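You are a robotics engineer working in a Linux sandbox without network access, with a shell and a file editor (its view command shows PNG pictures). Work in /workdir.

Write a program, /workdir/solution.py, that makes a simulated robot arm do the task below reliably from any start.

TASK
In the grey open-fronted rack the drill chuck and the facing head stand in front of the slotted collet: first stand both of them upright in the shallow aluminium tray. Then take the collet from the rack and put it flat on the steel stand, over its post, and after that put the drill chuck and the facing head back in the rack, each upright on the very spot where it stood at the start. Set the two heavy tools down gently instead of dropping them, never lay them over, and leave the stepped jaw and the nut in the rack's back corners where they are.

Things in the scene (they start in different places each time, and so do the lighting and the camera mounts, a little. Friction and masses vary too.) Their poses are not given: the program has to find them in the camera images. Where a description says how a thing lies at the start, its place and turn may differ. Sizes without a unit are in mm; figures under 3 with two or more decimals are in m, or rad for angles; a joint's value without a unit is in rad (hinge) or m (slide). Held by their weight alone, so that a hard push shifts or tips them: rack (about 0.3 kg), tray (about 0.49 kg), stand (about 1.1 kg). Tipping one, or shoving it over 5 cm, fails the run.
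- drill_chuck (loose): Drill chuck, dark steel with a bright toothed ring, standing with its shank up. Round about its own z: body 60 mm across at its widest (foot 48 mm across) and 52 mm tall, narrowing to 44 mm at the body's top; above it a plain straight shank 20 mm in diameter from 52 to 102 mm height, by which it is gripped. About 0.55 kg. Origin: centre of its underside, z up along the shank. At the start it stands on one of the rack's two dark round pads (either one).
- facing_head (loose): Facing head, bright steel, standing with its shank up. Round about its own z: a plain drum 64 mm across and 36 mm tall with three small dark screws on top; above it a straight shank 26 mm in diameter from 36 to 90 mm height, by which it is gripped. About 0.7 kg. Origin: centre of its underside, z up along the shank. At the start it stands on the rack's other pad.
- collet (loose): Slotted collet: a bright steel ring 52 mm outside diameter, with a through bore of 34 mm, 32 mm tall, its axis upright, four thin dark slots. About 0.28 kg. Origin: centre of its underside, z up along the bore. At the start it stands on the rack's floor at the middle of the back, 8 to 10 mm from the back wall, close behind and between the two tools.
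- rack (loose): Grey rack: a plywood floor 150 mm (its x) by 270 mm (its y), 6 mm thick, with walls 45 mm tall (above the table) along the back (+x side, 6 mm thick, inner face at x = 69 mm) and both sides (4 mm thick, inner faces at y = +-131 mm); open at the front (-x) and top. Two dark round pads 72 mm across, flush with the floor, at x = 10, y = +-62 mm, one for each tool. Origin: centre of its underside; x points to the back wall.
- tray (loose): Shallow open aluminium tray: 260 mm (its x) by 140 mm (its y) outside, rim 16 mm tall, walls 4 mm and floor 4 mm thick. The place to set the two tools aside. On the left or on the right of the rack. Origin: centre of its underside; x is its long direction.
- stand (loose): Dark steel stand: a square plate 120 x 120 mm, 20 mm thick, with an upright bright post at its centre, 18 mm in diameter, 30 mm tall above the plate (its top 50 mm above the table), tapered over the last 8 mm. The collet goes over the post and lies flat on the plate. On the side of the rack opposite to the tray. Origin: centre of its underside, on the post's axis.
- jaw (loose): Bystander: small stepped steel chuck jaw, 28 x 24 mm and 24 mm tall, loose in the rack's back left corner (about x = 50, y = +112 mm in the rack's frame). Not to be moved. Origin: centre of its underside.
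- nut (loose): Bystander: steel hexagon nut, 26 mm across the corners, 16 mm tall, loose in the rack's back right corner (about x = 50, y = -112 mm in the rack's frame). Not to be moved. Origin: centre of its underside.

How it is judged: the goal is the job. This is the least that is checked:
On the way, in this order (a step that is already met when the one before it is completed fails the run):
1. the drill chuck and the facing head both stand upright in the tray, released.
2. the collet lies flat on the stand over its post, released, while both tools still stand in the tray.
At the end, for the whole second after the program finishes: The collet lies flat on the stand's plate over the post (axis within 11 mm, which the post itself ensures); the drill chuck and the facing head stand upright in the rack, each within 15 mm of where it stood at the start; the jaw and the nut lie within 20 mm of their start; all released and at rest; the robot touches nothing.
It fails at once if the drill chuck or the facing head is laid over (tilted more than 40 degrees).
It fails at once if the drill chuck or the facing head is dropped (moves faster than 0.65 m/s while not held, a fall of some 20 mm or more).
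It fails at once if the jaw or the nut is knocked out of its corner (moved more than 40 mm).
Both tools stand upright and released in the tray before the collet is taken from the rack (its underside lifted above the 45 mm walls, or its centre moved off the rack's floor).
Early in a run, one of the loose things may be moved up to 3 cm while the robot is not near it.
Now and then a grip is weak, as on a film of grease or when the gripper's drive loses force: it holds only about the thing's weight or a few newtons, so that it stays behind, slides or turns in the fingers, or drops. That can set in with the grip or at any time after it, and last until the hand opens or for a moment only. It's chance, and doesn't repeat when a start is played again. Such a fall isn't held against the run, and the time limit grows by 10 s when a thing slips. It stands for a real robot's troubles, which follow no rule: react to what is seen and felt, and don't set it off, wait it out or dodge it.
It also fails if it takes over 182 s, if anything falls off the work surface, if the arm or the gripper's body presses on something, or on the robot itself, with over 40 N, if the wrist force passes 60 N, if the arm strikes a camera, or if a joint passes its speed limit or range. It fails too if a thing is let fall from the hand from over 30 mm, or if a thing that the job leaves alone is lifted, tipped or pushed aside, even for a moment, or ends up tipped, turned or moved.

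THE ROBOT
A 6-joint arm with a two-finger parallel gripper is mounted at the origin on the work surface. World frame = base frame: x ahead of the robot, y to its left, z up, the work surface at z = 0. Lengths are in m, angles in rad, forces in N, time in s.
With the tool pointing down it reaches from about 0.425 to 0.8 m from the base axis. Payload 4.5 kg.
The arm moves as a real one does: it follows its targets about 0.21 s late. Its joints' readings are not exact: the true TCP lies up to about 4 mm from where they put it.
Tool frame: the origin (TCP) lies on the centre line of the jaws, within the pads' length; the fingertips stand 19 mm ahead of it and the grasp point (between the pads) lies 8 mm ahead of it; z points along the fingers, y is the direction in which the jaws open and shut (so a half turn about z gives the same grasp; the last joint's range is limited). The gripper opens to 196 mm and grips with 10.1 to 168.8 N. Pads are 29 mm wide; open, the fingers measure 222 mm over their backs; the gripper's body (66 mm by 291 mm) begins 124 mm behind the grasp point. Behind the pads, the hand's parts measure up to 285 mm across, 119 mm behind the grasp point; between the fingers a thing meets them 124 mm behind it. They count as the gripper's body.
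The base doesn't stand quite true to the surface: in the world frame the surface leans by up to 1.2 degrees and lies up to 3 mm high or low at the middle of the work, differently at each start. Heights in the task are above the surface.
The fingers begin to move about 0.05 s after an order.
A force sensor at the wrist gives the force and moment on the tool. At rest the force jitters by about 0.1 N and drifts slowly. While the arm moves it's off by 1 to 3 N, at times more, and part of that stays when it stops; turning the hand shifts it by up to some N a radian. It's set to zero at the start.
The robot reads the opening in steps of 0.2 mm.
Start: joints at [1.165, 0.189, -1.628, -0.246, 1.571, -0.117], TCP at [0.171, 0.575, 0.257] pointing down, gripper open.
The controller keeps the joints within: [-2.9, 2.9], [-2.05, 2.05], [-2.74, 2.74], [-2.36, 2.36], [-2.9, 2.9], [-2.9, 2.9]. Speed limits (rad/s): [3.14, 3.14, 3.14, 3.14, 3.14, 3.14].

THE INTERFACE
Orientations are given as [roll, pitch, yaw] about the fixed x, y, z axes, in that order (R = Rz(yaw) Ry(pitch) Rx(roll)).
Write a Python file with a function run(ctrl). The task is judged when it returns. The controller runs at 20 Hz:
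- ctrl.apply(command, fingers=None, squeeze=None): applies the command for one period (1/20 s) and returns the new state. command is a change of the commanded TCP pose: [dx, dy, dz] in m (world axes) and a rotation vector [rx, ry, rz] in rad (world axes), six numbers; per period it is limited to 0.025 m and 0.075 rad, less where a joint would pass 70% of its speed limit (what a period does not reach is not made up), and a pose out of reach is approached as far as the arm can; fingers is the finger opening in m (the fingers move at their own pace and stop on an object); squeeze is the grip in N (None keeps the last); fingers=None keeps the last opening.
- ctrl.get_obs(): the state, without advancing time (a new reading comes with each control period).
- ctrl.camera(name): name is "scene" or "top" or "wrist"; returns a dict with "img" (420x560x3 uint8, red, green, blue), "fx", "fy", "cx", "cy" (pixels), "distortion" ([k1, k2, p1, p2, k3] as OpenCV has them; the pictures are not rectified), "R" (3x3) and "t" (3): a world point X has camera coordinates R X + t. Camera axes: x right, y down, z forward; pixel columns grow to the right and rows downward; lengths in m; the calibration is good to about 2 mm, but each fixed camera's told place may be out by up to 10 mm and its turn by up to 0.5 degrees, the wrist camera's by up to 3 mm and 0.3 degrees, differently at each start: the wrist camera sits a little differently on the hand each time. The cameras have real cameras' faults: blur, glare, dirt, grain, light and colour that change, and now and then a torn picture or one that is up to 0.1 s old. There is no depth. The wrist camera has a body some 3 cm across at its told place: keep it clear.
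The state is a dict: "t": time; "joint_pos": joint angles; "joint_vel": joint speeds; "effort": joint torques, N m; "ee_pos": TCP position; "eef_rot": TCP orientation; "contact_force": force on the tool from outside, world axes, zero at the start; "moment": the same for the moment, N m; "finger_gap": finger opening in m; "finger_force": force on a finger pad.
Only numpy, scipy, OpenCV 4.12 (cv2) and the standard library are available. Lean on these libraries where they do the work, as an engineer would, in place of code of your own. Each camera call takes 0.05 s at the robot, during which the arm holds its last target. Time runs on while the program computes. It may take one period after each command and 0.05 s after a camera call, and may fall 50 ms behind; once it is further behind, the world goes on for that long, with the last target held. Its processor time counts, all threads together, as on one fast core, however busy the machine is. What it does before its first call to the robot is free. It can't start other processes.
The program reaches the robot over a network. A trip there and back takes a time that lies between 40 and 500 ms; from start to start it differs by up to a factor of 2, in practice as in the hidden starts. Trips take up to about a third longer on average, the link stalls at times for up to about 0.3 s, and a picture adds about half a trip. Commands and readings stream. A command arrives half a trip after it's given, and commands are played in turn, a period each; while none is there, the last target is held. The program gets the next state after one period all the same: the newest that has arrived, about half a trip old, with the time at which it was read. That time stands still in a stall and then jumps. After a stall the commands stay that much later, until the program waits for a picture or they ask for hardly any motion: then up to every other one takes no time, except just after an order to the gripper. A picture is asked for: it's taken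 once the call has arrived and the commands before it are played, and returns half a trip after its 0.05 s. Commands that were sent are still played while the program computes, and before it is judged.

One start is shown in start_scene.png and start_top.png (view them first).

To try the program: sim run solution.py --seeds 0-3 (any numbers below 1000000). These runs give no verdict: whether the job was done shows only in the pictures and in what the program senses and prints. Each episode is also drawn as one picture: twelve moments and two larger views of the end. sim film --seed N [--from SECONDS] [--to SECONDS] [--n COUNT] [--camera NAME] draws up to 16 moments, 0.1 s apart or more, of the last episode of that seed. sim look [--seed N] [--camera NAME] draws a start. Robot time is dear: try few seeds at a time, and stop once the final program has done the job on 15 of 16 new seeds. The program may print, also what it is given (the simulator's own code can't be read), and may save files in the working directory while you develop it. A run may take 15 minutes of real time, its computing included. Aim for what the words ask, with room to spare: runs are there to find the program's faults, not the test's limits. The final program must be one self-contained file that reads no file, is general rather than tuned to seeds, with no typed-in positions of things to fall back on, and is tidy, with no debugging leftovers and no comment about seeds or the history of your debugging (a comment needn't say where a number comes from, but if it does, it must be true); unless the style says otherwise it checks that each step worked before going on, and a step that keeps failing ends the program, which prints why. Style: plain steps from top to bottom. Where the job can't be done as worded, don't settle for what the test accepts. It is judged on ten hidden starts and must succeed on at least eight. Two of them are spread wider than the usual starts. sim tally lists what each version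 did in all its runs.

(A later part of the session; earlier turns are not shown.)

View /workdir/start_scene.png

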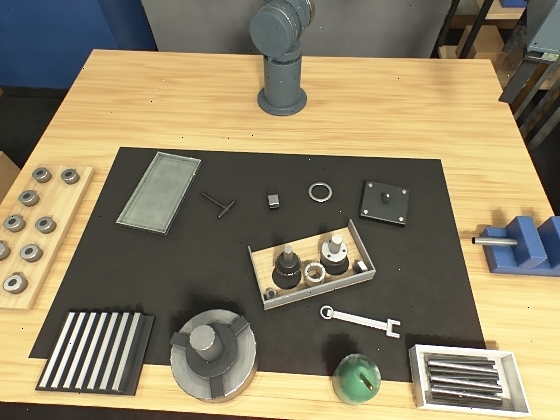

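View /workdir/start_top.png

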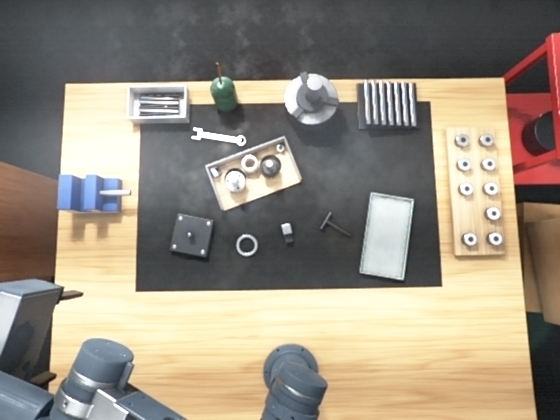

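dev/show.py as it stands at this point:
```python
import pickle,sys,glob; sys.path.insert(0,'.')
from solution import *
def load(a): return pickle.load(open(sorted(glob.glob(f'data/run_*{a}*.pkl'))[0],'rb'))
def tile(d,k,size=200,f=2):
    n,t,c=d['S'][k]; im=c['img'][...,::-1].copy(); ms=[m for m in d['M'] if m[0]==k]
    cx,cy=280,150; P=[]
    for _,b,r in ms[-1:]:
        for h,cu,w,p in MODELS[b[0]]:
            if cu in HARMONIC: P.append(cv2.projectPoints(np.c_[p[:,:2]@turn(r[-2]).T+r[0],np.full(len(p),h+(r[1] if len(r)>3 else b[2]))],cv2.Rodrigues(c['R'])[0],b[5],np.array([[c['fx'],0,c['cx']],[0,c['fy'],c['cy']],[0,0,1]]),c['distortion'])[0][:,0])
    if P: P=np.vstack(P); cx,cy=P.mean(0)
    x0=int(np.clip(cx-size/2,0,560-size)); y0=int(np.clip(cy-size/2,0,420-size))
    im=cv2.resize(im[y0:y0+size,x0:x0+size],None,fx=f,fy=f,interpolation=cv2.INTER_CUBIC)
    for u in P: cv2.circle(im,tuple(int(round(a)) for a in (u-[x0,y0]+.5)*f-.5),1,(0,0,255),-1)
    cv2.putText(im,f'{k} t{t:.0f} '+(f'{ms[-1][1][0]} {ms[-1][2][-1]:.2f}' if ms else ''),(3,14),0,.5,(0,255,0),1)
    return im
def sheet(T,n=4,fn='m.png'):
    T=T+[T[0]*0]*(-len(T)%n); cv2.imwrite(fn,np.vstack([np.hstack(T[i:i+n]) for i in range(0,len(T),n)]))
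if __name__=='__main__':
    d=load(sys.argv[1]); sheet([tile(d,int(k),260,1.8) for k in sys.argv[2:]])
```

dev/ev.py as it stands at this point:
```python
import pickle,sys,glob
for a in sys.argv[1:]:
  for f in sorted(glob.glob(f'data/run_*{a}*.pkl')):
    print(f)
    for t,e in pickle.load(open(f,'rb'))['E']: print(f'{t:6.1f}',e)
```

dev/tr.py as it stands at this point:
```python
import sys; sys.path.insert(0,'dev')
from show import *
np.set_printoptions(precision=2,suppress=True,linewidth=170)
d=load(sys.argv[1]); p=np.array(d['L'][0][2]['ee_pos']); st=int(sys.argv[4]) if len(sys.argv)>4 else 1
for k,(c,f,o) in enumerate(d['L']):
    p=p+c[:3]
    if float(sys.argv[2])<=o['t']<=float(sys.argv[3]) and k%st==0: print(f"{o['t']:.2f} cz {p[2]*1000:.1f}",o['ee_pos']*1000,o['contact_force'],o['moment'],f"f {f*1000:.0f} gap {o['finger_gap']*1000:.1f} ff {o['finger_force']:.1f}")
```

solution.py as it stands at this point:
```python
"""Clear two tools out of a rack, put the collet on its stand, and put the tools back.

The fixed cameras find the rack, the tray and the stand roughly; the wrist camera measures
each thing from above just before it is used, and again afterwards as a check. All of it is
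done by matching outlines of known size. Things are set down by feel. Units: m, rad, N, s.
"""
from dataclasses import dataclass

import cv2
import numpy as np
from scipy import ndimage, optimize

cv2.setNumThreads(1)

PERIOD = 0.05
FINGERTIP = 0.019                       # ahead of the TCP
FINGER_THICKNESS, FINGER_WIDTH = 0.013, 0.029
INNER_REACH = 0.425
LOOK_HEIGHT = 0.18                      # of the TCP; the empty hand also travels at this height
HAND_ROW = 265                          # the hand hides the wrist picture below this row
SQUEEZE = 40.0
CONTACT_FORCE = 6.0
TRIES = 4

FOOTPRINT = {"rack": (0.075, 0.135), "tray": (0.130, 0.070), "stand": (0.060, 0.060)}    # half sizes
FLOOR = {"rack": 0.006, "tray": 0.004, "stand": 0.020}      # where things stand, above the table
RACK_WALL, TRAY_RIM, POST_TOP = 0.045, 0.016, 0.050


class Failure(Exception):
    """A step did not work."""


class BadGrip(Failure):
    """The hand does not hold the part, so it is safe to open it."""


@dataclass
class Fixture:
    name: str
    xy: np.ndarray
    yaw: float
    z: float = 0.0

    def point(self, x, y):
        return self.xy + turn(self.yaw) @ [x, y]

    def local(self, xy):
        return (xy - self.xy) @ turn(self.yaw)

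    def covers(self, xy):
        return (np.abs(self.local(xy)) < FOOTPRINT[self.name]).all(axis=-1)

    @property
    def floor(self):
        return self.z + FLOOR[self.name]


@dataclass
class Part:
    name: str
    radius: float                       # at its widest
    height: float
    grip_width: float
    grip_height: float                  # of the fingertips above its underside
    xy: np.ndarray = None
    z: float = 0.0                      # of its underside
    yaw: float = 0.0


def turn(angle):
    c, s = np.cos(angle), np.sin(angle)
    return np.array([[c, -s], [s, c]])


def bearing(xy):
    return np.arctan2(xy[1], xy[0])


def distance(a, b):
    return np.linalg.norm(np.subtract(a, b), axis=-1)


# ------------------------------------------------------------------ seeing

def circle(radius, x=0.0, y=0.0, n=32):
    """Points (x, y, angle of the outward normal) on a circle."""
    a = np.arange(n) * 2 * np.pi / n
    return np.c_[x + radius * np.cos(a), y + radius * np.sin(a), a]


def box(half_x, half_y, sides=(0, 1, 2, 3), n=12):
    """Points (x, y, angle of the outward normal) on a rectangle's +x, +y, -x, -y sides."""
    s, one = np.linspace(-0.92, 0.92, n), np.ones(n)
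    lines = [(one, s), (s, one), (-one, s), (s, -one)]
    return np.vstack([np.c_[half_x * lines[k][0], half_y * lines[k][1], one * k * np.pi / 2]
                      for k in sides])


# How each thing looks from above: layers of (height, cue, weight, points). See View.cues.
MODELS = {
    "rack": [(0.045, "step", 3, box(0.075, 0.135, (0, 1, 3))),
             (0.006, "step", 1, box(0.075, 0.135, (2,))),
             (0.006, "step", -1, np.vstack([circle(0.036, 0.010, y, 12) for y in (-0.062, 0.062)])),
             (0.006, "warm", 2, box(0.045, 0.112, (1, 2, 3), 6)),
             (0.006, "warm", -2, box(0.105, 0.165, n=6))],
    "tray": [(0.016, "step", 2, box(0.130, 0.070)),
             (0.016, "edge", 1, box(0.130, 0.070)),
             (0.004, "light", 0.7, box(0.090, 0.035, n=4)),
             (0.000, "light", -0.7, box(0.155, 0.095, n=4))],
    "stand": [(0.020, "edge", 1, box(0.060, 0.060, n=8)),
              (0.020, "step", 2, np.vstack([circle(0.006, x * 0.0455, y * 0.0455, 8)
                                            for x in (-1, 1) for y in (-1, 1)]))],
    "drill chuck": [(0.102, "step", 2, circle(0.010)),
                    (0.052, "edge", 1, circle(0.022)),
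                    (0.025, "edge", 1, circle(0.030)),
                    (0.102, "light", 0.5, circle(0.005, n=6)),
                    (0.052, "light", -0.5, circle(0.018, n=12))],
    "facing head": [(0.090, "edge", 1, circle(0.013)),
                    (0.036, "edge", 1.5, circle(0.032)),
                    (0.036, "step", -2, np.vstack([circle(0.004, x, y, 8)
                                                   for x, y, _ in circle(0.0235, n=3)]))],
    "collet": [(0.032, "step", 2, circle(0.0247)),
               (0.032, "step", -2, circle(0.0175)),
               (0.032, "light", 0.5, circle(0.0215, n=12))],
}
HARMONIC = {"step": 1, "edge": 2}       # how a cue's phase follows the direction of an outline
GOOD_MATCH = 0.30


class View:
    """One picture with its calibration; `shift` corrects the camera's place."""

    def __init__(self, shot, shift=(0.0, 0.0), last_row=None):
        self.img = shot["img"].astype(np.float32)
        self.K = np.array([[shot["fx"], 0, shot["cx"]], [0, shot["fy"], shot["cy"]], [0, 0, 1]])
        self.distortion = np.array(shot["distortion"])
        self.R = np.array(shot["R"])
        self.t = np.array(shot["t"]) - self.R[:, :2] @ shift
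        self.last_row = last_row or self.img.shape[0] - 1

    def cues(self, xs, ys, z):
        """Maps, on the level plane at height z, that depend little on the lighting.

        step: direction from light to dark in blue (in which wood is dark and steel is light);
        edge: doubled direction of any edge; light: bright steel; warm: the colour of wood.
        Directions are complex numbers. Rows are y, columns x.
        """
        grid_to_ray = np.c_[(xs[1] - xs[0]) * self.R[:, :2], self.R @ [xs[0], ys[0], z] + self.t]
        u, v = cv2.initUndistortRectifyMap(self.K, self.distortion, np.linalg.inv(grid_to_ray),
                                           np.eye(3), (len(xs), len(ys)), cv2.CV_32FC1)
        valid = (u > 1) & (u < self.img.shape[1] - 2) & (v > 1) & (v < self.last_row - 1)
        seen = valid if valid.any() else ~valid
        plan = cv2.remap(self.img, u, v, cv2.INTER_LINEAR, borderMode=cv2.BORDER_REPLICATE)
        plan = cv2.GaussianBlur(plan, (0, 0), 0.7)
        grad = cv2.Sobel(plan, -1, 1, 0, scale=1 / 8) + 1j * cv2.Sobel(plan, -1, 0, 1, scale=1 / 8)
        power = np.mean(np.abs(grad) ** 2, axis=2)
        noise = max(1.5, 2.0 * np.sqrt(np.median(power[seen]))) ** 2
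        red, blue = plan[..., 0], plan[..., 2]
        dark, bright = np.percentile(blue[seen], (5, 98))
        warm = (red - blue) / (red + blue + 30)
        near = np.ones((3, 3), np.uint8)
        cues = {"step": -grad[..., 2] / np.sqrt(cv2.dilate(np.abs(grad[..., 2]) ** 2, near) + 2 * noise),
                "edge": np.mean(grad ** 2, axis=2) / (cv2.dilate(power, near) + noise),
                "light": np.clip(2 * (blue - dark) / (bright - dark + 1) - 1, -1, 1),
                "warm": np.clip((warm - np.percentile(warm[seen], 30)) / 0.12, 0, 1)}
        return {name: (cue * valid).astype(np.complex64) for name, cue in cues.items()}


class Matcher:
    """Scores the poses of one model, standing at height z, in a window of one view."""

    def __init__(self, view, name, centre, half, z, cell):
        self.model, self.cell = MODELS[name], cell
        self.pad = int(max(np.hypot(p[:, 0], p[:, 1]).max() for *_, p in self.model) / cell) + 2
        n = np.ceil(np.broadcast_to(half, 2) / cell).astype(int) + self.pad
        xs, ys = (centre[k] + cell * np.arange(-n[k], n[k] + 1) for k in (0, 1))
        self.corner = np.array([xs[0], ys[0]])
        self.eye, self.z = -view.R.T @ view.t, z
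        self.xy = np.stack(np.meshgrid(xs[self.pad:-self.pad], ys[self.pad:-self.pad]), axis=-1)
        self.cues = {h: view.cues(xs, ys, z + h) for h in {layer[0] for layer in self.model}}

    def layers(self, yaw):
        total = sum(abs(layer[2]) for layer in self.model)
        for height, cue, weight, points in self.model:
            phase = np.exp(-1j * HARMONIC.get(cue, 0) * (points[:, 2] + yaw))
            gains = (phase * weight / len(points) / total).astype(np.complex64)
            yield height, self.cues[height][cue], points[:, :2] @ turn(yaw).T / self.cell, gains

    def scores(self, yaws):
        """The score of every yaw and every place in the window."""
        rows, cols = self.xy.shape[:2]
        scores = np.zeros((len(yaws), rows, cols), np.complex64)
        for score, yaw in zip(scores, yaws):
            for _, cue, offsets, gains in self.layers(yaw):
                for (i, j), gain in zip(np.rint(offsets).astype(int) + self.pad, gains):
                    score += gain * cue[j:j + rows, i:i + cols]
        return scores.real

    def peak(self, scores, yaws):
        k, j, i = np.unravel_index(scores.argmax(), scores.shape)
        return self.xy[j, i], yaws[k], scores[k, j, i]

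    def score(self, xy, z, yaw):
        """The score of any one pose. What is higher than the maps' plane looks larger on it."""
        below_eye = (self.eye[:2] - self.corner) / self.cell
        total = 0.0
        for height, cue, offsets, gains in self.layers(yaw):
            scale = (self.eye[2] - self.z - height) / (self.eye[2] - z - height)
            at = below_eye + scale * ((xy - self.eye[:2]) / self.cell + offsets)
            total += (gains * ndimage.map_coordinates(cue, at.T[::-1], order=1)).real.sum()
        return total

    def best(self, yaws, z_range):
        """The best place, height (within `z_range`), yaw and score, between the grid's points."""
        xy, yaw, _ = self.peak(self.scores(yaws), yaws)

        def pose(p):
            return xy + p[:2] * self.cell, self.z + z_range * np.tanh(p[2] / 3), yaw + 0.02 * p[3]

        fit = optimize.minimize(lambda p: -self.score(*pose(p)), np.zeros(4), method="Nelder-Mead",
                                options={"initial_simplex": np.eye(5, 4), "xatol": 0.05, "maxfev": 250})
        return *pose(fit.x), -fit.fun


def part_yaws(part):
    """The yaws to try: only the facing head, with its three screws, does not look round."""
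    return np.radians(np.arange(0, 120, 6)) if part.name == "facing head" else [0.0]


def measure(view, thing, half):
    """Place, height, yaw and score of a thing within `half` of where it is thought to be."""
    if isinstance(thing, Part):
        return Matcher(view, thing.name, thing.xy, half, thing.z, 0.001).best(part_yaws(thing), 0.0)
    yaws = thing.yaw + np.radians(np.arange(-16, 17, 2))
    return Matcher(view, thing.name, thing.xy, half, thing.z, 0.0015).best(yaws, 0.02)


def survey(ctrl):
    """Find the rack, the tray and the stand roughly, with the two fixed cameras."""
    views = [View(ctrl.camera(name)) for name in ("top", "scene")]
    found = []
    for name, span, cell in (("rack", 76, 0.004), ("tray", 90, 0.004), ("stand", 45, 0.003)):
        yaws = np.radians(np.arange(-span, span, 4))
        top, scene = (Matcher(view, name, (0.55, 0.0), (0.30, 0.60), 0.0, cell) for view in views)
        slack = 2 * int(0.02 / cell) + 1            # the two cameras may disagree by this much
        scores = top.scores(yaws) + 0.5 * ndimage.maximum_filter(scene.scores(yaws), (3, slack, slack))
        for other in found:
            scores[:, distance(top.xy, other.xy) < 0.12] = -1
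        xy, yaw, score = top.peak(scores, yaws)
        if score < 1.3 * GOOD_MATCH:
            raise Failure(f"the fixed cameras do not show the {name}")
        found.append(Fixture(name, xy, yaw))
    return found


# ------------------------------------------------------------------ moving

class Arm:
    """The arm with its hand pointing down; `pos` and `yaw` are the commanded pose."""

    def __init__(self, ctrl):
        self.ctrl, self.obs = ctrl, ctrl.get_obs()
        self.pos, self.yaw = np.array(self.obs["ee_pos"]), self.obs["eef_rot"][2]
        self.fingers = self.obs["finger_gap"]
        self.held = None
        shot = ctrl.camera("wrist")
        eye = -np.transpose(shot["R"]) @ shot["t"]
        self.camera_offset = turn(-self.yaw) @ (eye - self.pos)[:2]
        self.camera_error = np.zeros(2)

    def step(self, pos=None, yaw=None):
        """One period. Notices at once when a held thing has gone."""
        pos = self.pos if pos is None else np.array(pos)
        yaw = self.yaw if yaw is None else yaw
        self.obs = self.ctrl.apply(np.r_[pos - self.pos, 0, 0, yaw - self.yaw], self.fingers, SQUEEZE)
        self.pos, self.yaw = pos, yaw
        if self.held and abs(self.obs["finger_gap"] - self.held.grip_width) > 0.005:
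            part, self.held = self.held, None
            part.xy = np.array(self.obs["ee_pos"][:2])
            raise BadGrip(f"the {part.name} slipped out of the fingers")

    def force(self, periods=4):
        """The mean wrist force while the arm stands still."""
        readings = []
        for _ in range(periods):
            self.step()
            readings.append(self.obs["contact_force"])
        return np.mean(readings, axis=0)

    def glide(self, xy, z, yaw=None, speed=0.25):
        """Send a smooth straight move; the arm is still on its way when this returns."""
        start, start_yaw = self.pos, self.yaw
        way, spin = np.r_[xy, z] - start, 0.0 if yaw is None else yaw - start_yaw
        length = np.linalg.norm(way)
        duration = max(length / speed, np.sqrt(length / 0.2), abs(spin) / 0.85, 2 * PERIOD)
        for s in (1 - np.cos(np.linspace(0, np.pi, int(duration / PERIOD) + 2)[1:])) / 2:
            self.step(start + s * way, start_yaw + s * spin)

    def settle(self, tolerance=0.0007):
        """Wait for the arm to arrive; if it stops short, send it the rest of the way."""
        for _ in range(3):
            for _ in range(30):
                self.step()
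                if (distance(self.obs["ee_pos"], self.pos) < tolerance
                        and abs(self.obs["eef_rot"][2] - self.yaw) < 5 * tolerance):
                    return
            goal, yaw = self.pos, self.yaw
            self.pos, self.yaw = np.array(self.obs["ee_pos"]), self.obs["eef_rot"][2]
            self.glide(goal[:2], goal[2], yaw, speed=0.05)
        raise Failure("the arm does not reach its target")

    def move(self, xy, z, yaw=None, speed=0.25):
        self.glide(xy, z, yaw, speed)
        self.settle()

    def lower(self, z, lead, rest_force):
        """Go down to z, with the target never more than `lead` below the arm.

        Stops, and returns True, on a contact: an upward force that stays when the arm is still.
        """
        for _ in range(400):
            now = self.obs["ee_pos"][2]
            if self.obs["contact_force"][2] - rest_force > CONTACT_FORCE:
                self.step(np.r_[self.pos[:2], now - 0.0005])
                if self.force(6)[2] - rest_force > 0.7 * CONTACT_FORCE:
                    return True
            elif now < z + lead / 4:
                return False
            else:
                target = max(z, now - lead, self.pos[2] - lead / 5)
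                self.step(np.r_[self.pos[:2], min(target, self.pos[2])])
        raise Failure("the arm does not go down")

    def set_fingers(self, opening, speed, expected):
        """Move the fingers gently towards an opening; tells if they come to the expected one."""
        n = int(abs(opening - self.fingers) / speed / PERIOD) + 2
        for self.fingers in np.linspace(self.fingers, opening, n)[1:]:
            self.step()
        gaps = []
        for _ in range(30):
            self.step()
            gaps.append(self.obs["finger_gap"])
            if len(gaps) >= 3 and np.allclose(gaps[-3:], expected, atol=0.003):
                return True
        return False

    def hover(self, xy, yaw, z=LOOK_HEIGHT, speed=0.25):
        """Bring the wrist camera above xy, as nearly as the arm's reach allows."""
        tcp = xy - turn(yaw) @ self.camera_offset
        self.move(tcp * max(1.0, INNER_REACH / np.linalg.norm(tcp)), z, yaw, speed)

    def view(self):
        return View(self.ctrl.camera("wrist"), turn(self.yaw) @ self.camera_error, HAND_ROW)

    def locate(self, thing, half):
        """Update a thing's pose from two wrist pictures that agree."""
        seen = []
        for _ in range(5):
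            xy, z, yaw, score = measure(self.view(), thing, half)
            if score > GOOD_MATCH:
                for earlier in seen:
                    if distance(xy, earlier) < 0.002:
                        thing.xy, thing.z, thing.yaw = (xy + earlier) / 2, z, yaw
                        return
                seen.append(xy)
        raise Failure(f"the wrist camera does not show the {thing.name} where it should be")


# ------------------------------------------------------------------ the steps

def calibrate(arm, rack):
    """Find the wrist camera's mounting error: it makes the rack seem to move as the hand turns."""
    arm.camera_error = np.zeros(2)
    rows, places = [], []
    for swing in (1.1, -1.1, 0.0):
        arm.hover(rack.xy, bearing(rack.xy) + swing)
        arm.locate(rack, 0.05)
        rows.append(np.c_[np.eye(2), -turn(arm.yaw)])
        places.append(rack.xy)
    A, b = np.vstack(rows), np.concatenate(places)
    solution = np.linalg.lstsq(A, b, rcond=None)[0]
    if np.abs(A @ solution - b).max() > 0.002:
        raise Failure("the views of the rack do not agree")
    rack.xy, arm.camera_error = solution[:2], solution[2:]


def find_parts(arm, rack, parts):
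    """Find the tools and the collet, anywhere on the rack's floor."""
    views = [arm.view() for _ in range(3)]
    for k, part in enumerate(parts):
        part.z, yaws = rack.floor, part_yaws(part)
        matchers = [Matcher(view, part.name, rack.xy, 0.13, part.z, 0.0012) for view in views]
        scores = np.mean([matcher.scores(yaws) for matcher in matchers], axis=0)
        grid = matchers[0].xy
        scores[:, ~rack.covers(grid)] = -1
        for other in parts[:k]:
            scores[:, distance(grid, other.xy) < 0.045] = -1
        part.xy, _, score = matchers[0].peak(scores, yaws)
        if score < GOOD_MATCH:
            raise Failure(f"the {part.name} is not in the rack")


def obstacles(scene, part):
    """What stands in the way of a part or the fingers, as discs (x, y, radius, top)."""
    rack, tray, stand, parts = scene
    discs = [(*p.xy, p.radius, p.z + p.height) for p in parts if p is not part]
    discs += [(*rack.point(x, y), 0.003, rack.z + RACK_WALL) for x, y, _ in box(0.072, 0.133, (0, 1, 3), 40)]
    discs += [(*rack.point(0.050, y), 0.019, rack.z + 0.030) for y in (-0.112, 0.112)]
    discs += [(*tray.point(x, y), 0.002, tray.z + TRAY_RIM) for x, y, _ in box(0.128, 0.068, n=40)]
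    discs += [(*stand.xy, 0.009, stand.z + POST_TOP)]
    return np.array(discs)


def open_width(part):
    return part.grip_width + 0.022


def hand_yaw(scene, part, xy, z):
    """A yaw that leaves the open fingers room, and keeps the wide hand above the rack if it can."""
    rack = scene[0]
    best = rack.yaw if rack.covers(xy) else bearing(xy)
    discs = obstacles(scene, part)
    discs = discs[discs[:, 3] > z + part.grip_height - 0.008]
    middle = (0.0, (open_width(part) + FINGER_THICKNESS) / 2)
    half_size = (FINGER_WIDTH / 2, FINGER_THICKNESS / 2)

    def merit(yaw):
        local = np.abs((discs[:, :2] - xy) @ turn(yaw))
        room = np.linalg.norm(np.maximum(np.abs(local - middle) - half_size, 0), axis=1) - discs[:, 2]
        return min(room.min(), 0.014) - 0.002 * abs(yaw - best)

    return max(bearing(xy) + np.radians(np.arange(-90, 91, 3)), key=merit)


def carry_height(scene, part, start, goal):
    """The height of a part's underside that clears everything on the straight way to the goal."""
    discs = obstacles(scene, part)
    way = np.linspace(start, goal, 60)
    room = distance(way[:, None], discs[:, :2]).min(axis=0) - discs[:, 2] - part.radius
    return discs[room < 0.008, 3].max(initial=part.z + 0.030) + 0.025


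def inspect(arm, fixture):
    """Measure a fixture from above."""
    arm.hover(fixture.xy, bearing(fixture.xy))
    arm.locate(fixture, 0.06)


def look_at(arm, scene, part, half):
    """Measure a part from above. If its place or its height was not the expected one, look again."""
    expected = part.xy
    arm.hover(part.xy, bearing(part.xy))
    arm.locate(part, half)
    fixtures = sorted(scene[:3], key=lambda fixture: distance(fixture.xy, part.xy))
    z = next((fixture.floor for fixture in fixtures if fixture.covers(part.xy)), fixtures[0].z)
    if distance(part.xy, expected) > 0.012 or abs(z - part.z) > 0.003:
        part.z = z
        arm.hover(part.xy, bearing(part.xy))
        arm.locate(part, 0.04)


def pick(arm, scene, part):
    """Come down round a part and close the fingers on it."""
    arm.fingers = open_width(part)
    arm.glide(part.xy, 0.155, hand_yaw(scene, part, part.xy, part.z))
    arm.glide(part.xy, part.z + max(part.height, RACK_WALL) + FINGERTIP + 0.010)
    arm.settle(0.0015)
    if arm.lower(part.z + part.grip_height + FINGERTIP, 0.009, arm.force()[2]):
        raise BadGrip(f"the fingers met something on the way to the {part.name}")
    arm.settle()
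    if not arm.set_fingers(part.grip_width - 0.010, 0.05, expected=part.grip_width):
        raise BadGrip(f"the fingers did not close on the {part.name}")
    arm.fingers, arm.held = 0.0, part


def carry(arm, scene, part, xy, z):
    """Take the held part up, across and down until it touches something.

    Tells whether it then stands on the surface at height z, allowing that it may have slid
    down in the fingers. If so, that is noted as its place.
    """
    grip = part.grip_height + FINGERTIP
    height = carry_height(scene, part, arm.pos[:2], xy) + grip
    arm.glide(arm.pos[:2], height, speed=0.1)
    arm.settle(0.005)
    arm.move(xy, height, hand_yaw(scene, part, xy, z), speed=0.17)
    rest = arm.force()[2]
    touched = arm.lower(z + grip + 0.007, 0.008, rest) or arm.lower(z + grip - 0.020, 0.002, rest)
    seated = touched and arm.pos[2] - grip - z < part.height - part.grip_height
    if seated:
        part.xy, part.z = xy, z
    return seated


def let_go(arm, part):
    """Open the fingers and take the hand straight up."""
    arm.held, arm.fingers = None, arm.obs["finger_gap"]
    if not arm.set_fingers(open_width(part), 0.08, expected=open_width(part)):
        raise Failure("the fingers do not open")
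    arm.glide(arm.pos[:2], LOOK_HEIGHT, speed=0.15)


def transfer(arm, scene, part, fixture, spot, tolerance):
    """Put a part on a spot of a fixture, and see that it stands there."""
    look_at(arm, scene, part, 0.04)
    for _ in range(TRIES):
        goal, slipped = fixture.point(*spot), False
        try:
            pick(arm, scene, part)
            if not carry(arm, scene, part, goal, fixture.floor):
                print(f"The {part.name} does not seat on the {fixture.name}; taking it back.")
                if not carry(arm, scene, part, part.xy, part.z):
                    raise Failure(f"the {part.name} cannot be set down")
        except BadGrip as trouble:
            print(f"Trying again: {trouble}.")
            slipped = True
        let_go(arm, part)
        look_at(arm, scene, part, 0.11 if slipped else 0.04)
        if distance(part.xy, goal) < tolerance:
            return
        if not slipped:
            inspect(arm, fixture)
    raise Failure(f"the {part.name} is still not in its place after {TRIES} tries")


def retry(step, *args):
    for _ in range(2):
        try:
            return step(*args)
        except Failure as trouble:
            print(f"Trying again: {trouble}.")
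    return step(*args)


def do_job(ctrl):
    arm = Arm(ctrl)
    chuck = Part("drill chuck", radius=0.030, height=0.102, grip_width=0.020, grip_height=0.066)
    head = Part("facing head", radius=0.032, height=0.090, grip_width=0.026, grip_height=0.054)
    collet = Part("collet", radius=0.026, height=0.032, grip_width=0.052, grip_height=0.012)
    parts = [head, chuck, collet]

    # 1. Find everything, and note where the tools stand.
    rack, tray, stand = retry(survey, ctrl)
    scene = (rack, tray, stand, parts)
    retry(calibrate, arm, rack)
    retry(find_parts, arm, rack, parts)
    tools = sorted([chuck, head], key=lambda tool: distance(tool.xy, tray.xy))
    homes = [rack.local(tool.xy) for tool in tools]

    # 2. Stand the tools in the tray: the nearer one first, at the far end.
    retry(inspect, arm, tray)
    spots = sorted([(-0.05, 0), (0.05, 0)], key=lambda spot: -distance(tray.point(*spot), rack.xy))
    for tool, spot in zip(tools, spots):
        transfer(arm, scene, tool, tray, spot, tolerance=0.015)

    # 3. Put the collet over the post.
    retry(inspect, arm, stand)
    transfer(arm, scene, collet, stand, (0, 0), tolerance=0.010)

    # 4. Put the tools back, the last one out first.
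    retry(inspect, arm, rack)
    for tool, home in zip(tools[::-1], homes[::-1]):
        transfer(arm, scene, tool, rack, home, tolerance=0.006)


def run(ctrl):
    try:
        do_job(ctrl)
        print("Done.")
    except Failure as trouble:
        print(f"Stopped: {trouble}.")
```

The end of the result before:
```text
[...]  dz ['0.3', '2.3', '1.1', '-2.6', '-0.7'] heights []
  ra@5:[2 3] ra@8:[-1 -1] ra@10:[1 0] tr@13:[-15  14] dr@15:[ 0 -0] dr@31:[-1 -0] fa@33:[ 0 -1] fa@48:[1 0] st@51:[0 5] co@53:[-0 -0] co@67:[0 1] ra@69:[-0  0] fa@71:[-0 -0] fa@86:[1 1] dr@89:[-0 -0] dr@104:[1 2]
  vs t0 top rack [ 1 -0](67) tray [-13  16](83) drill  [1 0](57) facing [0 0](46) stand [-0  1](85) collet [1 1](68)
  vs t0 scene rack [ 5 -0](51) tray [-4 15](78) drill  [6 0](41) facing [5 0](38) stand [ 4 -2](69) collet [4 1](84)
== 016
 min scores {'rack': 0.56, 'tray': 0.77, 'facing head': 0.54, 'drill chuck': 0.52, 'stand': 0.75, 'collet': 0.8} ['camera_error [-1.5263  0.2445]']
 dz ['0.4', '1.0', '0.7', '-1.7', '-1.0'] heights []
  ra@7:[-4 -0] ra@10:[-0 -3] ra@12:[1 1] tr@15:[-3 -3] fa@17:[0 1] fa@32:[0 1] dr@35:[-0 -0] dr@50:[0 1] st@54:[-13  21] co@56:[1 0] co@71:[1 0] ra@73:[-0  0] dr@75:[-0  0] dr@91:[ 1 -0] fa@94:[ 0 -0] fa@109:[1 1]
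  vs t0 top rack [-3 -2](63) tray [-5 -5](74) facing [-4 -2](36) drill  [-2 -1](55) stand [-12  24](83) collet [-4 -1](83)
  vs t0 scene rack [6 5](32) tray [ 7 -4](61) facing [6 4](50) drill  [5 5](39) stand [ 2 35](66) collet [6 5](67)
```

```bash
cd /workdir; python3 - <<'E'
import sys; sys.path.insert(0,'dev')
from show import *
for a in range(5,17):
    d=load('%03d_'%a); t=np.array([o['t'] for c,f,o in d['L']]); dt=np.diff(t)
    P=np.array([o['ee_pos'] for c,f,o in d['L']]); C=P[0]+np.cumsum([c[:3] for c,f,o in d['L']],0)
    lag=min(range(3,16),key=lambda k:np.abs(C[:-k]-P[k:]).sum()/(len(P)-k))
    print(a,'end',t[-1].round(),'lag periods',lag,'stalls',(dt==0).sum(),'max dt',dt.max().round(2))
s=open('solution.py').read()
def rep(a,b):
    global s
    assert s.count(a)==1,a
    s=s.replace(a,b)
rep('''    touched = arm.lower(z + grip + 0.007, 0.008, rest) or arm.lower(z + grip - 0.020, 0.002, rest)
    seated = touched and arm.pos[2]''','''    if not (arm.lower(z + grip + 0.007, 0.008, rest) or arm.lower(z + grip - 0.020, 0.002, rest)):
        raise BadGrip(f"the hand has arrived without the {part.name}")
    seated = arm.pos[2]''')
open('solution.py','w').write(s)
E
cat > dev/inject.py <<'E'

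# ---- development only: loosen the fingers briefly to exercise the recovery code
PLAN={1:0, 3:36, 5:40}      # grip number -> periods after the grip
_ap=_Log.apply; _st=dict(n=0,k=None,last=1,gap=0)
def _apply(s,cmd,fingers=None,squeeze=None):
    if fingers==0 and _st['last']!=0: _st.update(n=_st['n']+1,k=0,gap=s.L[-1][2]['finger_gap'])
    _st['last']=fingers
    if fingers==0:
        k0=PLAN.get(_st['n'])
        if k0 is not None and k0<=_st['k']<k0+(14 if k0==0 else 7): fingers=_st['gap']+0.003
        _st['k']+=1
    return _ap(s,cmd,fingers,squeeze)
_Log.apply=_apply
E
cat solution.py dev/footer.py dev/inject.py > dev/injected.py; sim run dev/injected.py --seeds 207
```

```text
5 end 101.0 lag periods 5 stalls 2 max dt 1.11
6 end 106.0 lag periods 5 stalls 6 max dt 1.06
7 end 106.0 lag periods 5 stalls 3 max dt 1.18
8 end 111.0 lag periods 5 stalls 0 max dt 1.18
9 end 107.0 lag periods 6 stalls 3 max dt 1.37
10 end 108.0 lag periods 6 stalls 0 max dt 1.38
11 end 119.0 lag periods 5 stalls 0 max dt 1.2
12 end 122.0 lag periods 6 stalls 1 max dt 1.34
13 end 100.0 lag periods 5 stalls 1 max dt 1.12
14 end 104.0 lag periods 5 stalls 0 max dt 1.03
15 end 104.0 lag periods 5 stalls 0 max dt 1.15
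16 end 109.0 lag periods 5 stalls 5 max dt 1.12
seed 207: ran (81.02 s, 1.41 s of it while the program computed)
  peaks (forces smoothed over 0.04 s; joint_speed as a share of its limit): {'wrist_N': 8.68, 'joint_speed': 0.47}
  printed:
    [20.0] Trying again: the facing head slipped out of the fingers.
    [44.9] Trying again: the drill chuck slipped out of the fingers.
    [74.8] Trying again: the collet slipped out of the fingers.
    [78.9] Stopped: the wrist camera does not show the collet where it should be.
    data/run_017_5a30.pkl
seed 207 drawn, picture: /workdir/pics/film_19_207.png
1 run
```

```bash
cd /workdir; python3 dev/ev.py 017 | tail -45; python3 - <<'E'
import sys; sys.path.insert(0,'dev')
from show import *
d=load('017_'); ks=[m[0] for m in d['M'] if 45<d['S'][m[0]][1]<52 or d['S'][m[0]][1]>75]
sheet([tile(d,k,300,1.5) for k in ks[:8]])
E
sim film --seed 207 --from 74 --to 78 --n 8
```

View /workdir/m.png

View /workdir/pics/film_19_207.png

```text
  43.4 = -0.575
  44.9 Trying again: the drill chuck slipped out of the fingers.
  44.9 > let_go  drill chuck
  47.1 measure 23 drill chuck [ 0.5151 -0.1175] d [10.944  93.4973] z 4.9 yaw 0.134 score 0.59
  47.1 measure 24 drill chuck [ 0.515  -0.1176] d [10.8843 93.4511] z 4.9 yaw 0.059 score 0.59
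  48.4 measure 25 drill chuck [ 0.514  -0.1178] d [-1.0323 -0.2178] z 4.9 yaw 0.005 score 0.62
  48.4 measure 26 drill chuck [ 0.5141 -0.1178] d [-0.9988 -0.2421] z 4.9 yaw -0.001 score 0.62
  48.4 > pick   drill chuck
  48.4 > hand_yaw  drill chuck  
  48.4 = -0.225
  52.8 z [ 0.5141 -0.1178  0.0901] dz 0.0 [-0.1517 -0.6102 -0.0862] 0.019188 None
  52.8 > carry   drill chuck  
  52.8 > carry_height  drill chuck  
  52.8 = 0.069
  53.7 > hand_yaw  drill chuck  
  53.7 = -0.575
  59.8 z [ 0.4897 -0.3172  0.0883] dz 0.1 [ 0.2664 -0.0347  8.6412] 0.019188 True
  59.8 > let_go  drill chuck
  62.1 measure 27 drill chuck [ 0.4902 -0.3167] d [ 1.3549 -0.113 ] z 2.9 yaw 0.032 score 0.56
  62.1 measure 28 drill chuck [ 0.49   -0.3168] d [ 1.2332 -0.1727] z 2.9 yaw 0.009 score 0.56
  65.2 measure 29 stand [0.424  0.3862] d [ 5.9737 -0.7558] z -2.3 yaw 0.082 score 0.79
  65.2 measure 30 stand [0.424  0.3862] d [ 6.0355 -0.792 ] z -2.4 yaw 0.082 score 0.78
  65.2 > transfer   collet stand 
  67.5 measure 31 collet [ 0.5717 -0.0357] d [ 0.5368 -0.1699] z 4.9 yaw 0.072 score 0.87
  67.5 measure 32 collet [ 0.5717 -0.0356] d [ 0.5324 -0.134 ] z 4.9 yaw 0.074 score 0.86
  67.5 > pick   collet
  67.5 > hand_yaw  collet  
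  67.5 = -0.272
  72.2 z [ 0.5718 -0.0356  0.036 ] dz -0.0 [-0.5236 -0.4432 -0.2002] 0.05031 None
  72.2 > carry   collet  
  72.2 > carry_height  collet  
  72.2 = 0.073
  73.1 > hand_yaw  collet  
  73.1 = 0.739
  74.8 Trying again: the collet slipped out of the fingers.
  74.8 > let_go  collet
  77.3 measure 33 collet [0.5242 0.0908] d [  32.3308 -104.7053] z 4.9 yaw -0.053 score 0.30
  77.3 measure 34 collet [0.5242 0.0908] d [  32.3406 -104.7682] z 4.9 yaw -0.058 score 0.31
  77.3 measure 35 collet [0.5243 0.0907] d [  32.3699 -104.8025] z 4.9 yaw -0.074 score 0.31
  78.9 measure 36 collet [0.5091 0.0572] d [-15.1558 -33.5386] z 4.9 yaw -0.001 score 0.22
  78.9 measure 37 collet [0.5093 0.0575] d [-14.9813 -33.2353] z 4.9 yaw 0.022 score 0.23
  78.9 measure 38 collet [0.5093 0.0575] d [-14.9144 -33.2397] z 4.9 yaw 0.021 score 0.22
  78.9 measure 39 collet [0.5093 0.0575] d [-14.9346 -33.2343] z 4.9 yaw 0.025 score 0.23
  78.9 measure 40 collet [0.5095 0.0575] d [-14.7915 -33.2666] z 4.9 yaw 0.015 score 0.23
  78.9 Stopped: the wrist camera does not show the collet where it should be.
picture: /workdir/pics/part_0_207.png
```

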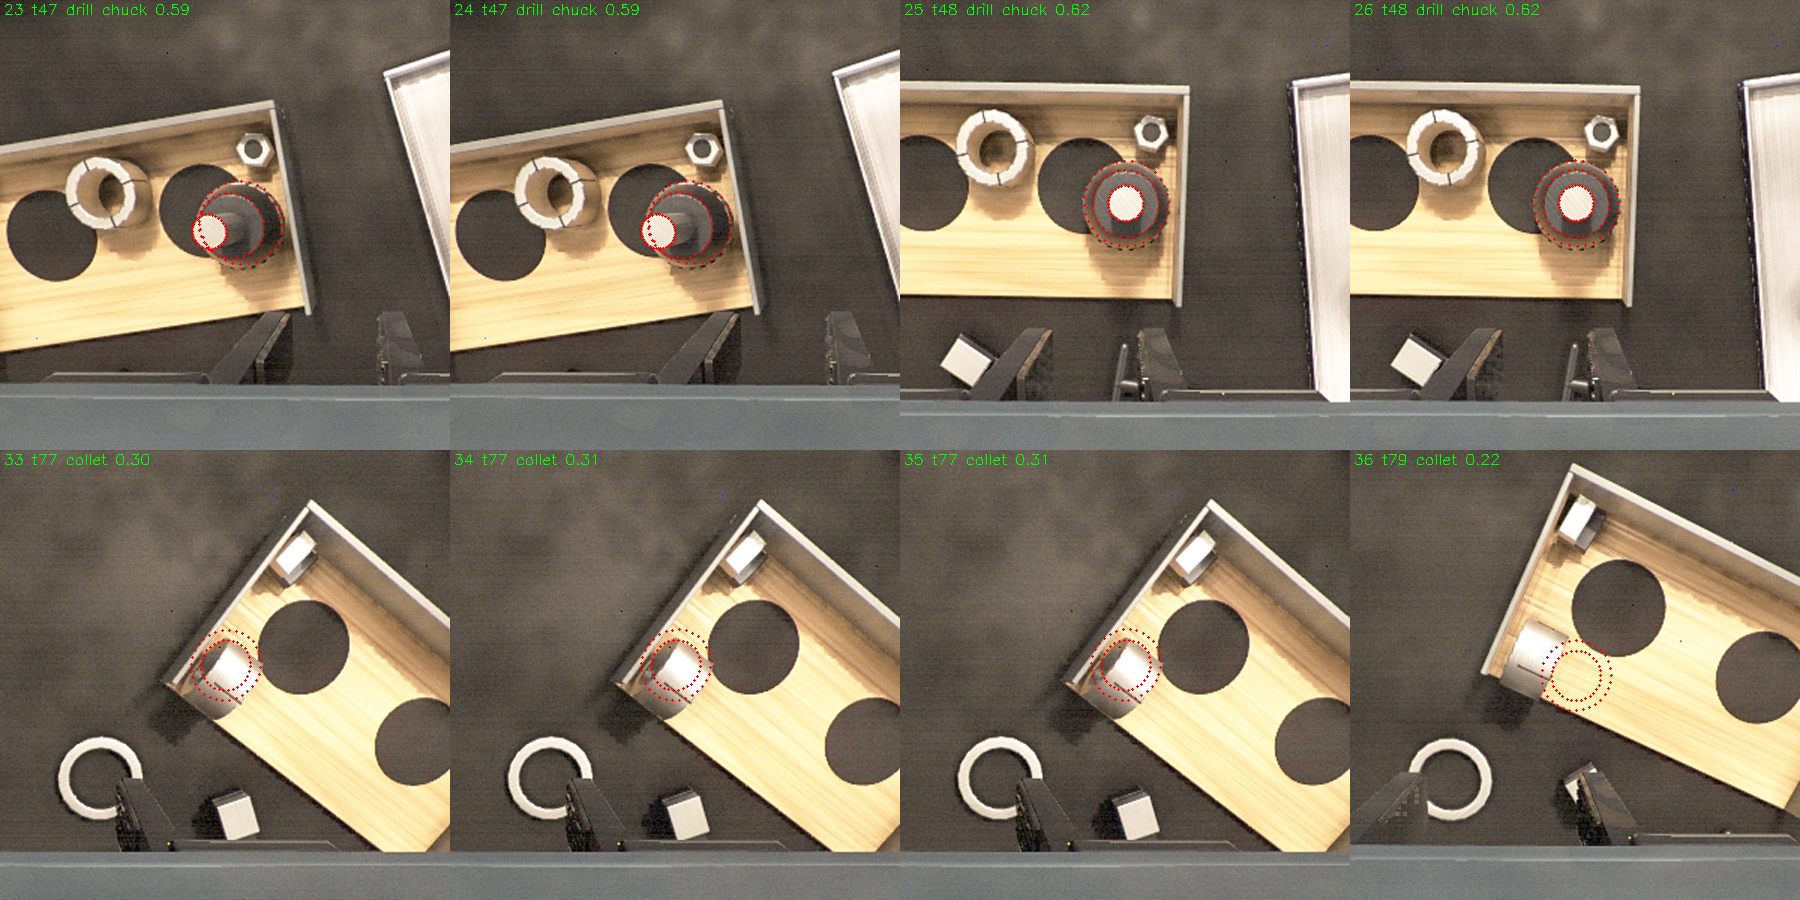

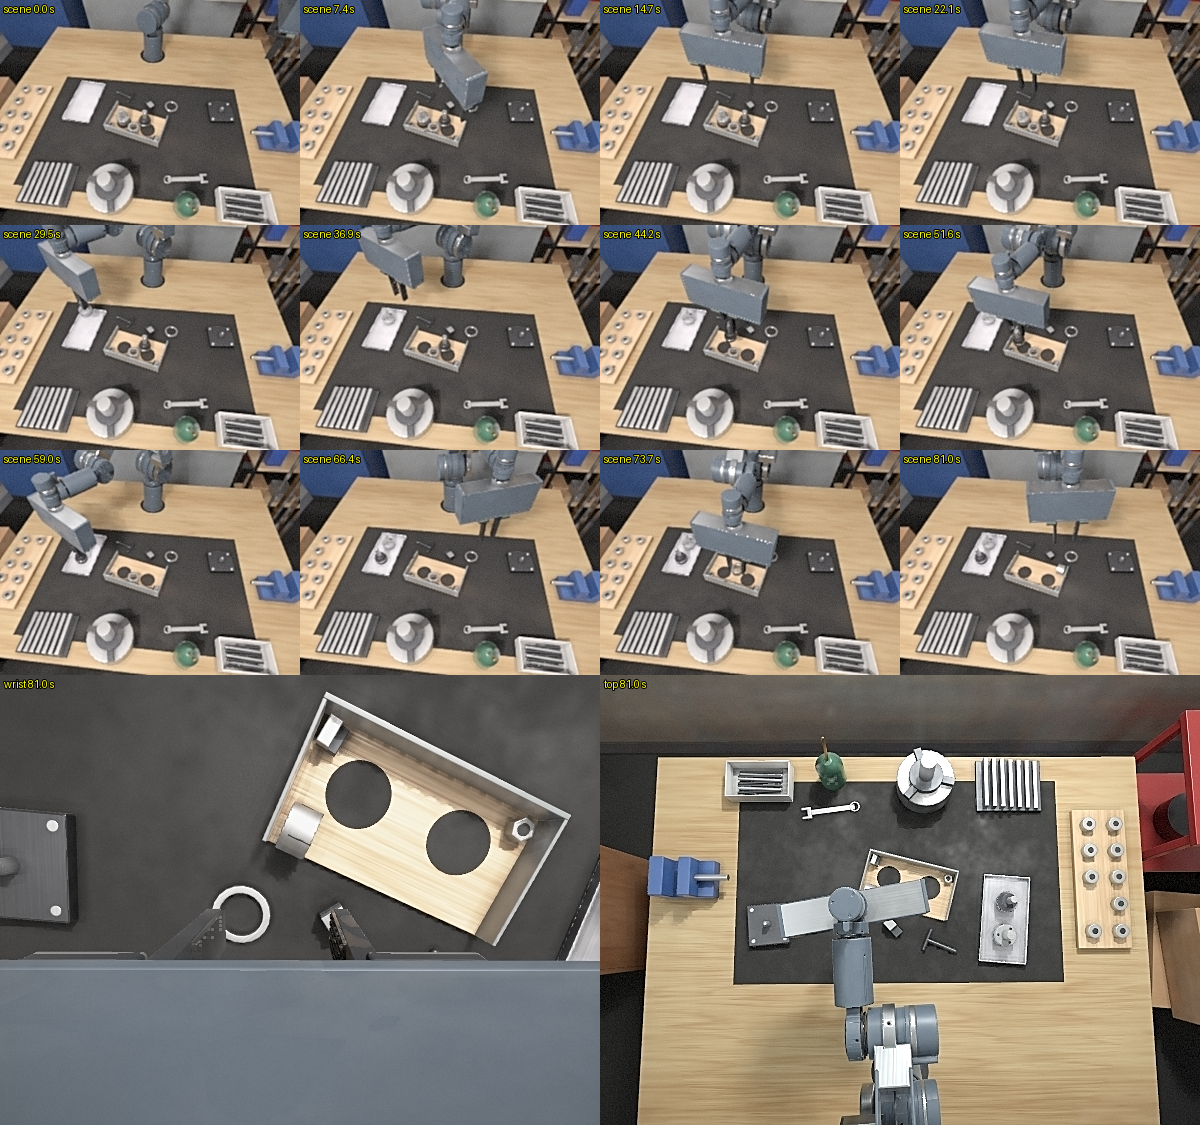

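```bash
cd /workdir; python3 dev/ev.py 012 | sed -n 14,40p | cut -c1-150; python3 dev/tr.py 012 18 35 4 | cut -c1-70
```

```text
  14.6 measure 13 tray [0.4855 0.4479] d [-24.4503   3.9237] z -4.2 yaw 0.011 score 0.81
  14.6 measure 14 tray [0.4856 0.4479] d [-24.4497   3.9099] z -4.2 yaw 0.011 score 0.80
  14.6 > transfer   facing head tray 
  17.5 measure 15 facing head [0.6018 0.0352] d [-1.2825 -0.4024] z -1.3 yaw 0.330 score 0.59
  17.5 measure 16 facing head [0.6018 0.0352] d [-1.2829 -0.4038] z -1.3 yaw 0.330 score 0.59
  17.5 > pick   facing head
  17.5 > hand_yaw  facing head  
  17.5 = -0.256
  23.0 z [0.602  0.0353 0.0723] dz 0.0 [-0.7326 -0.2069  2.3738] 0.025272 None
  23.0 > carry   facing head  
  23.0 > carry_height  facing head  
  23.0 = 0.063
  23.9 > hand_yaw  facing head  
  23.9 = 0.799
  32.0 z [0.4362 0.4482 0.0738] dz 0.6 [-1.3224 -0.6992  8.3787] 0.025272 True
  32.0 > let_go  facing head
  34.7 measure 17 facing head [0.436  0.4495] d [0.4182 2.1399] z -0.2 yaw 1.387 score 0.54
  34.7 measure 18 facing head [0.4361 0.4496] d [0.498  2.2404] z -0.2 yaw 1.380 score 0.53
  34.7 > transfer   drill chuck tray 
  38.2 measure 19 drill chuck [ 0.5623 -0.0798] d [ 1.2503 -0.1855] z -1.3 yaw 0.004 score 0.54
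  38.2 measure 20 drill chuck [ 0.5623 -0.0798] d [ 1.245  -0.1952] z -1.3 yaw 0.003 score 0.54
  38.2 > pick   drill chuck
  38.2 > hand_yaw  drill chuck  
  38.2 = -0.246
  43.6 z [ 0.5625 -0.0798  0.0843] dz -0.0 [-0.6606 -0.1038  2.6861] 0.019188 None
  43.6 > carry   drill chuck  
  43.6 > carry_height  drill chuck  
18.12 cz 169.1 [529.81  45.75 179.42] [-1.43  0.33  0.48] [0.04 0.16 0
18.32 cz 158.2 [549.85  42.97 173.21] [-0.83 -0.23 -0.15] [ 0.02  0.09
18.52 cz 153.9 [579.82  38.67 163.05] [ 1.99 -0.45 -0.13] [-0.   -0.11
18.73 cz 133.2 [597.29  36.16 155.82] [0.77 0.39 1.08] [-0.01 -0.08 -0
18.93 cz 117.7 [602.05  35.65 142.02] [ 0.56 -0.06  0.55] [ 0.02 -0.01
19.12 cz 117.7 [601.88  35.61 123.92] [ 0.13 -0.37 -1.34] [ 0.01  0.01
19.32 cz 117.7 [602.1   35.59 119.32] [ 0.39 -0.23  0.15] [ 0.02  0.  
19.52 cz 117.7 [602.08  35.58 118.57] [ 0.43 -0.09  0.49] [ 0.02  0.  
19.73 cz 112.3 [602.01  35.58 118.29] [ 0.18 -0.05  0.45] [0.02 0.01 0
19.93 cz 107.4 [602.03  35.57 114.89] [0.36 0.22 0.61] [0.02 0.02 0.  
20.12 cz 101.8 [601.92  35.58 109.53] [ 0.15 -0.5   0.09] [ 0.02  0.  
20.32 cz 96.7 [601.95  35.58 104.34] [0.24 0.03 0.72] [ 0.01  0.01 -0.
20.52 cz 91.6 [601.97  35.57  99.24] [0.63 0.37 0.3 ] [ 0.02  0.   -0.
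20.73 cz 86.4 [601.95  35.56  94.07] [ 0.82 -0.09  0.32] [ 0.   -0.   
20.93 cz 81.3 [601.98  35.56  88.93] [ 0.58 -0.08  0.14] [ 0.01  0.   
21.12 cz 76.1 [601.98  35.57  83.81] [ 0.16 -0.14 -0.19] [0.02 0.01 0.
21.32 cz 71.7 [601.95  35.56  78.61] [0.17 0.34 0.51] [ 0.01  0.   -0.
21.52 cz 71.7 [601.88  35.58  73.91] [ 0.45 -0.32 -0.14] [ 0.01  0.02 
21.73 cz 71.7 [601.95  35.56  72.5 ] [ 0.51 -0.27  0.13] [ 0.03  0.   
21.93 cz 71.7 [601.98  35.57  72.29] [ 0.32 -0.01  0.48] [ 0.01  0.01 
22.12 cz 71.7 [601.95  35.58  72.22] [ 0.45 -0.02  0.4 ] [ 0.02  0.02 
22.32 cz 71.7 [601.96  35.56  72.22] [ 0.44 -0.04  0.39] [ 0.02  0.02 
22.52 cz 71.7 [601.95  35.59  72.21] [ 0.53 -0.04  0.46] [0.02 0.01 0.
22.73 cz 71.7 [601.96  35.4   72.21] [-0.24 -2.62  0.86] [-0.55  0.2  
22.93 cz 71.7 [602.02  35.26  72.26] [-0.68 -0.14  2.51] [0.14 0.26 0.
23.12 cz 79.8 [602.01  35.27  72.25] [-0.66 -0.27  2.33] [0.15 0.25 0.
23.32 cz 107.6 [599.7   35.41  74.19] [-0.85 -0.08 -9.04] [ 0.06  0.15
23.52 cz 132.1 [601.2   35.32  96.35] [ 0.07  1.11 -5.51] [ 0.03 -0.02
23.73 cz 135.7 [601.74  35.27 121.77] [ 0.65 -0.13 -4.57] [ 0.05 -0.01
23.93 cz 135.7 [601.74  35.35 133.19] [ 0.29  0.4  -5.31] [ 0.05  0.  
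24.12 cz 135.7 [601.54  35.52 135.32] [ 0.13 -0.33 -6.7 ] [-0.06  0.01
24.32 cz 135.7 [599.68  41.19 136.25] [ 0.86 -1.42 -6.53] [-0.08 -0.01
24.52 cz 135.7 [593.36  57.01 136.21] [ 0.18 -1.22 -6.07] [-0.07 -0.05
24.73 cz 135.7 [583.1   82.93 136.22] [ 0.89 -1.34 -6.31] [-0.06 -0.03
24.93 cz 135.7 [569.36 117.61 136.25] [ 0.34 -1.17 -5.51] [-0.03 -0.02
25.12 cz 135.7 [552.78 159.13 136.26] [ 1.31 -0.36 -5.81] [-0.02 -0.02
25.32 cz 135.7 [534.29 205.22 136.27] [ 1.1  -0.69 -5.97] [ 0.01  0.  
25.52 cz 135.7 [514.77 253.31 136.89] [-0.24 -1.02 -5.36] [0.04 0.   0
25.73 cz 135.7 [495.62 300.8  137.17] [ 1.16  0.37 -6.78] [0.05 0.04 0
25.93 cz 135.7 [477.62 345.   137.21] [-0.71  0.52 -7.19] [ 0.1   0.05
26.12 cz 135.7 [461.84 383.46 137.21] [-0.42  0.62 -4.97] [0.12 0.05 0
26.32 cz 135.7 [449.41 413.99 136.83] [-0.1   0.87 -6.69] [ 0.13  0.05
26.52 cz 135.7 [440.93 434.84 136.36] [ 0.54  0.9  -6.58] [ 0.15  0.06
26.73 cz 135.7 [436.79 444.96 136.22] [-0.09  0.9  -6.01] [0.13 0.05 0
26.93 cz 135.7 [435.88 447.26 136.19] [ 0.3   0.22 -5.93] [ 0.04  0.01
27.12 cz 135.7 [435.77 447.59 136.19] [ 0.41  0.19 -5.94] [ 0.03  0.01
27.32 cz 129.3 [435.7  447.65 135.95] [ 0.34  0.17 -5.44] [ 0.01  0.04
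27.52 cz 125.8 [435.95 447.92 132.26] [ 0.17  0.54 -5.96] [ 0.03  0.  
27.73 cz 120.8 [435.76 447.78 127.76] [ 0.06  0.08 -5.52] [ 0.02  0.01
27.93 cz 116.3 [435.7  447.73 123.09] [ 0.31  0.26 -6.24] [ 0.03  0.01
28.12 cz 111.8 [435.73 447.74 118.6 ] [ 0.13  0.55 -5.56] [ 0.02  0.01
28.32 cz 107.3 [435.71 447.75 114.08] [ 0.31  0.32 -6.15] [ 0.02  0.01
28.52 cz 102.7 [435.72 447.71 109.51] [ 0.24  0.14 -5.4 ] [ 0.02  0.  
28.73 cz 98.2 [435.73 447.7  104.98] [-0.    0.65 -5.75] [ 0.02  0.01 
28.93 cz 93.6 [435.72 447.7  100.43] [ 0.19  0.61 -5.56] [ 0.01  0.01 
29.12 cz 89.1 [435.73 447.71  95.91] [ 0.29  0.19 -5.57] [ 0.02  0.01 
29.32 cz 84.6 [435.74 447.72  91.39] [-0.    0.02 -5.82] [0.02 0.01 0.
29.52 cz 80.0 [435.74 447.71  86.82] [ 0.53 -0.17 -5.92] [0.02 0.01 0.
29.73 cz 79.9 [435.69 447.68  82.42] [ 0.15  0.35 -6.2 ] [ 0.02  0.01 
29.93 cz 79.0 [435.72 447.7   80.73] [ 0.68  0.23 -5.71] [ 0.01  0.02 
30.12 cz 78.3 [435.75 447.74  79.98] [ 0.34  0.11 -5.72] [ 0.01  0.01 
30.32 cz 77.4 [435.73 447.7   79.08] [ 0.22  0.03 -6.08] [0.02 0.01 0.
30.52 cz 76.5 [435.71 447.7   78.19] [ 0.42  0.16 -5.89] [ 0.02  0.01 
30.73 cz 75.6 [435.71 447.71  77.31] [ 0.19  0.42 -5.93] [ 0.01  0.01 
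30.93 cz 74.7 [435.72 447.69  76.43] [ 0.09  0.31 -5.96] [ 0.01  0.01 
31.12 cz 73.8 [435.74 447.71  75.57] [ 0.05  0.31 -5.97] [ 0.02  0.   
31.32 cz 73.0 [435.72 447.7   74.66] [ 0.21  0.4  -5.57] [ 0.02  0.01 
31.52 cz 72.2 [435.91 447.85  74.07] [-0.15  0.05 -3.2 ] [-0.07  0.07 
31.73 cz 73.5 [436.32 448.18  73.91] [-1.34 -0.82  2.63] [-0.27  0.25 
31.93 cz 73.5 [436.4  448.24  73.84] [-1.85 -1.03  6.09] [-0.29  0.33 
32.12 cz 73.5 [436.17 448.17  73.78] [0.4  0.84 6.5 ] [ 0.19 -0.34 -0.
32.33 cz 73.5 [435.52 447.65  73.11] [ 0.32 -0.16  0.25] [ 0.01  0.02 
32.52 cz 73.5 [435.52 447.64  73.44] [0.48 0.15 0.25] [ 0.01  0.02 -0.
32.73 cz 83.7 [435.53 447.68  73.76] [0.59 0.14 0.21] [ 0.01  0.02 -0.
32.92 cz 121.2 [435.08 447.27  79.51] [ 0.01  0.53 -1.04] [-0.02  0.02
33.12 cz 162.4 [435.69 447.77 107.56] [-0.48  0.12 -1.11] [-0.01  0.  
33.33 cz 180.1 [436.29 448.26 146.93] [-0.46  0.93  0.94] [-0.    0.  
33.52 cz 180.1 [436.07 448.09 173.42] [0.8  0.42 1.68] [ 0.03 -0.05 -0
33.73 cz 180.1 [427.32 441.64 179.59] [0.96 1.51 0.03] [ 0.06 -0.09 -0
33.92 cz 180.1 [403.81 425.37 180.5 ] [ 0.36 -0.79  0.24] [-0.01  0.02
34.12 cz 180.1 [381.62 410.03 180.66] [-0.57 -0.26  0.03] [-0.09  0.15
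34.33 cz 180.1 [374.36 405.   180.62] [0.1  0.58 0.26] [-0.03  0.05 -0
34.52 cz 180.1 [373.13 404.14 180.5 ] [0.46 0.23 0.09] [-0.01  0.02 -0
```

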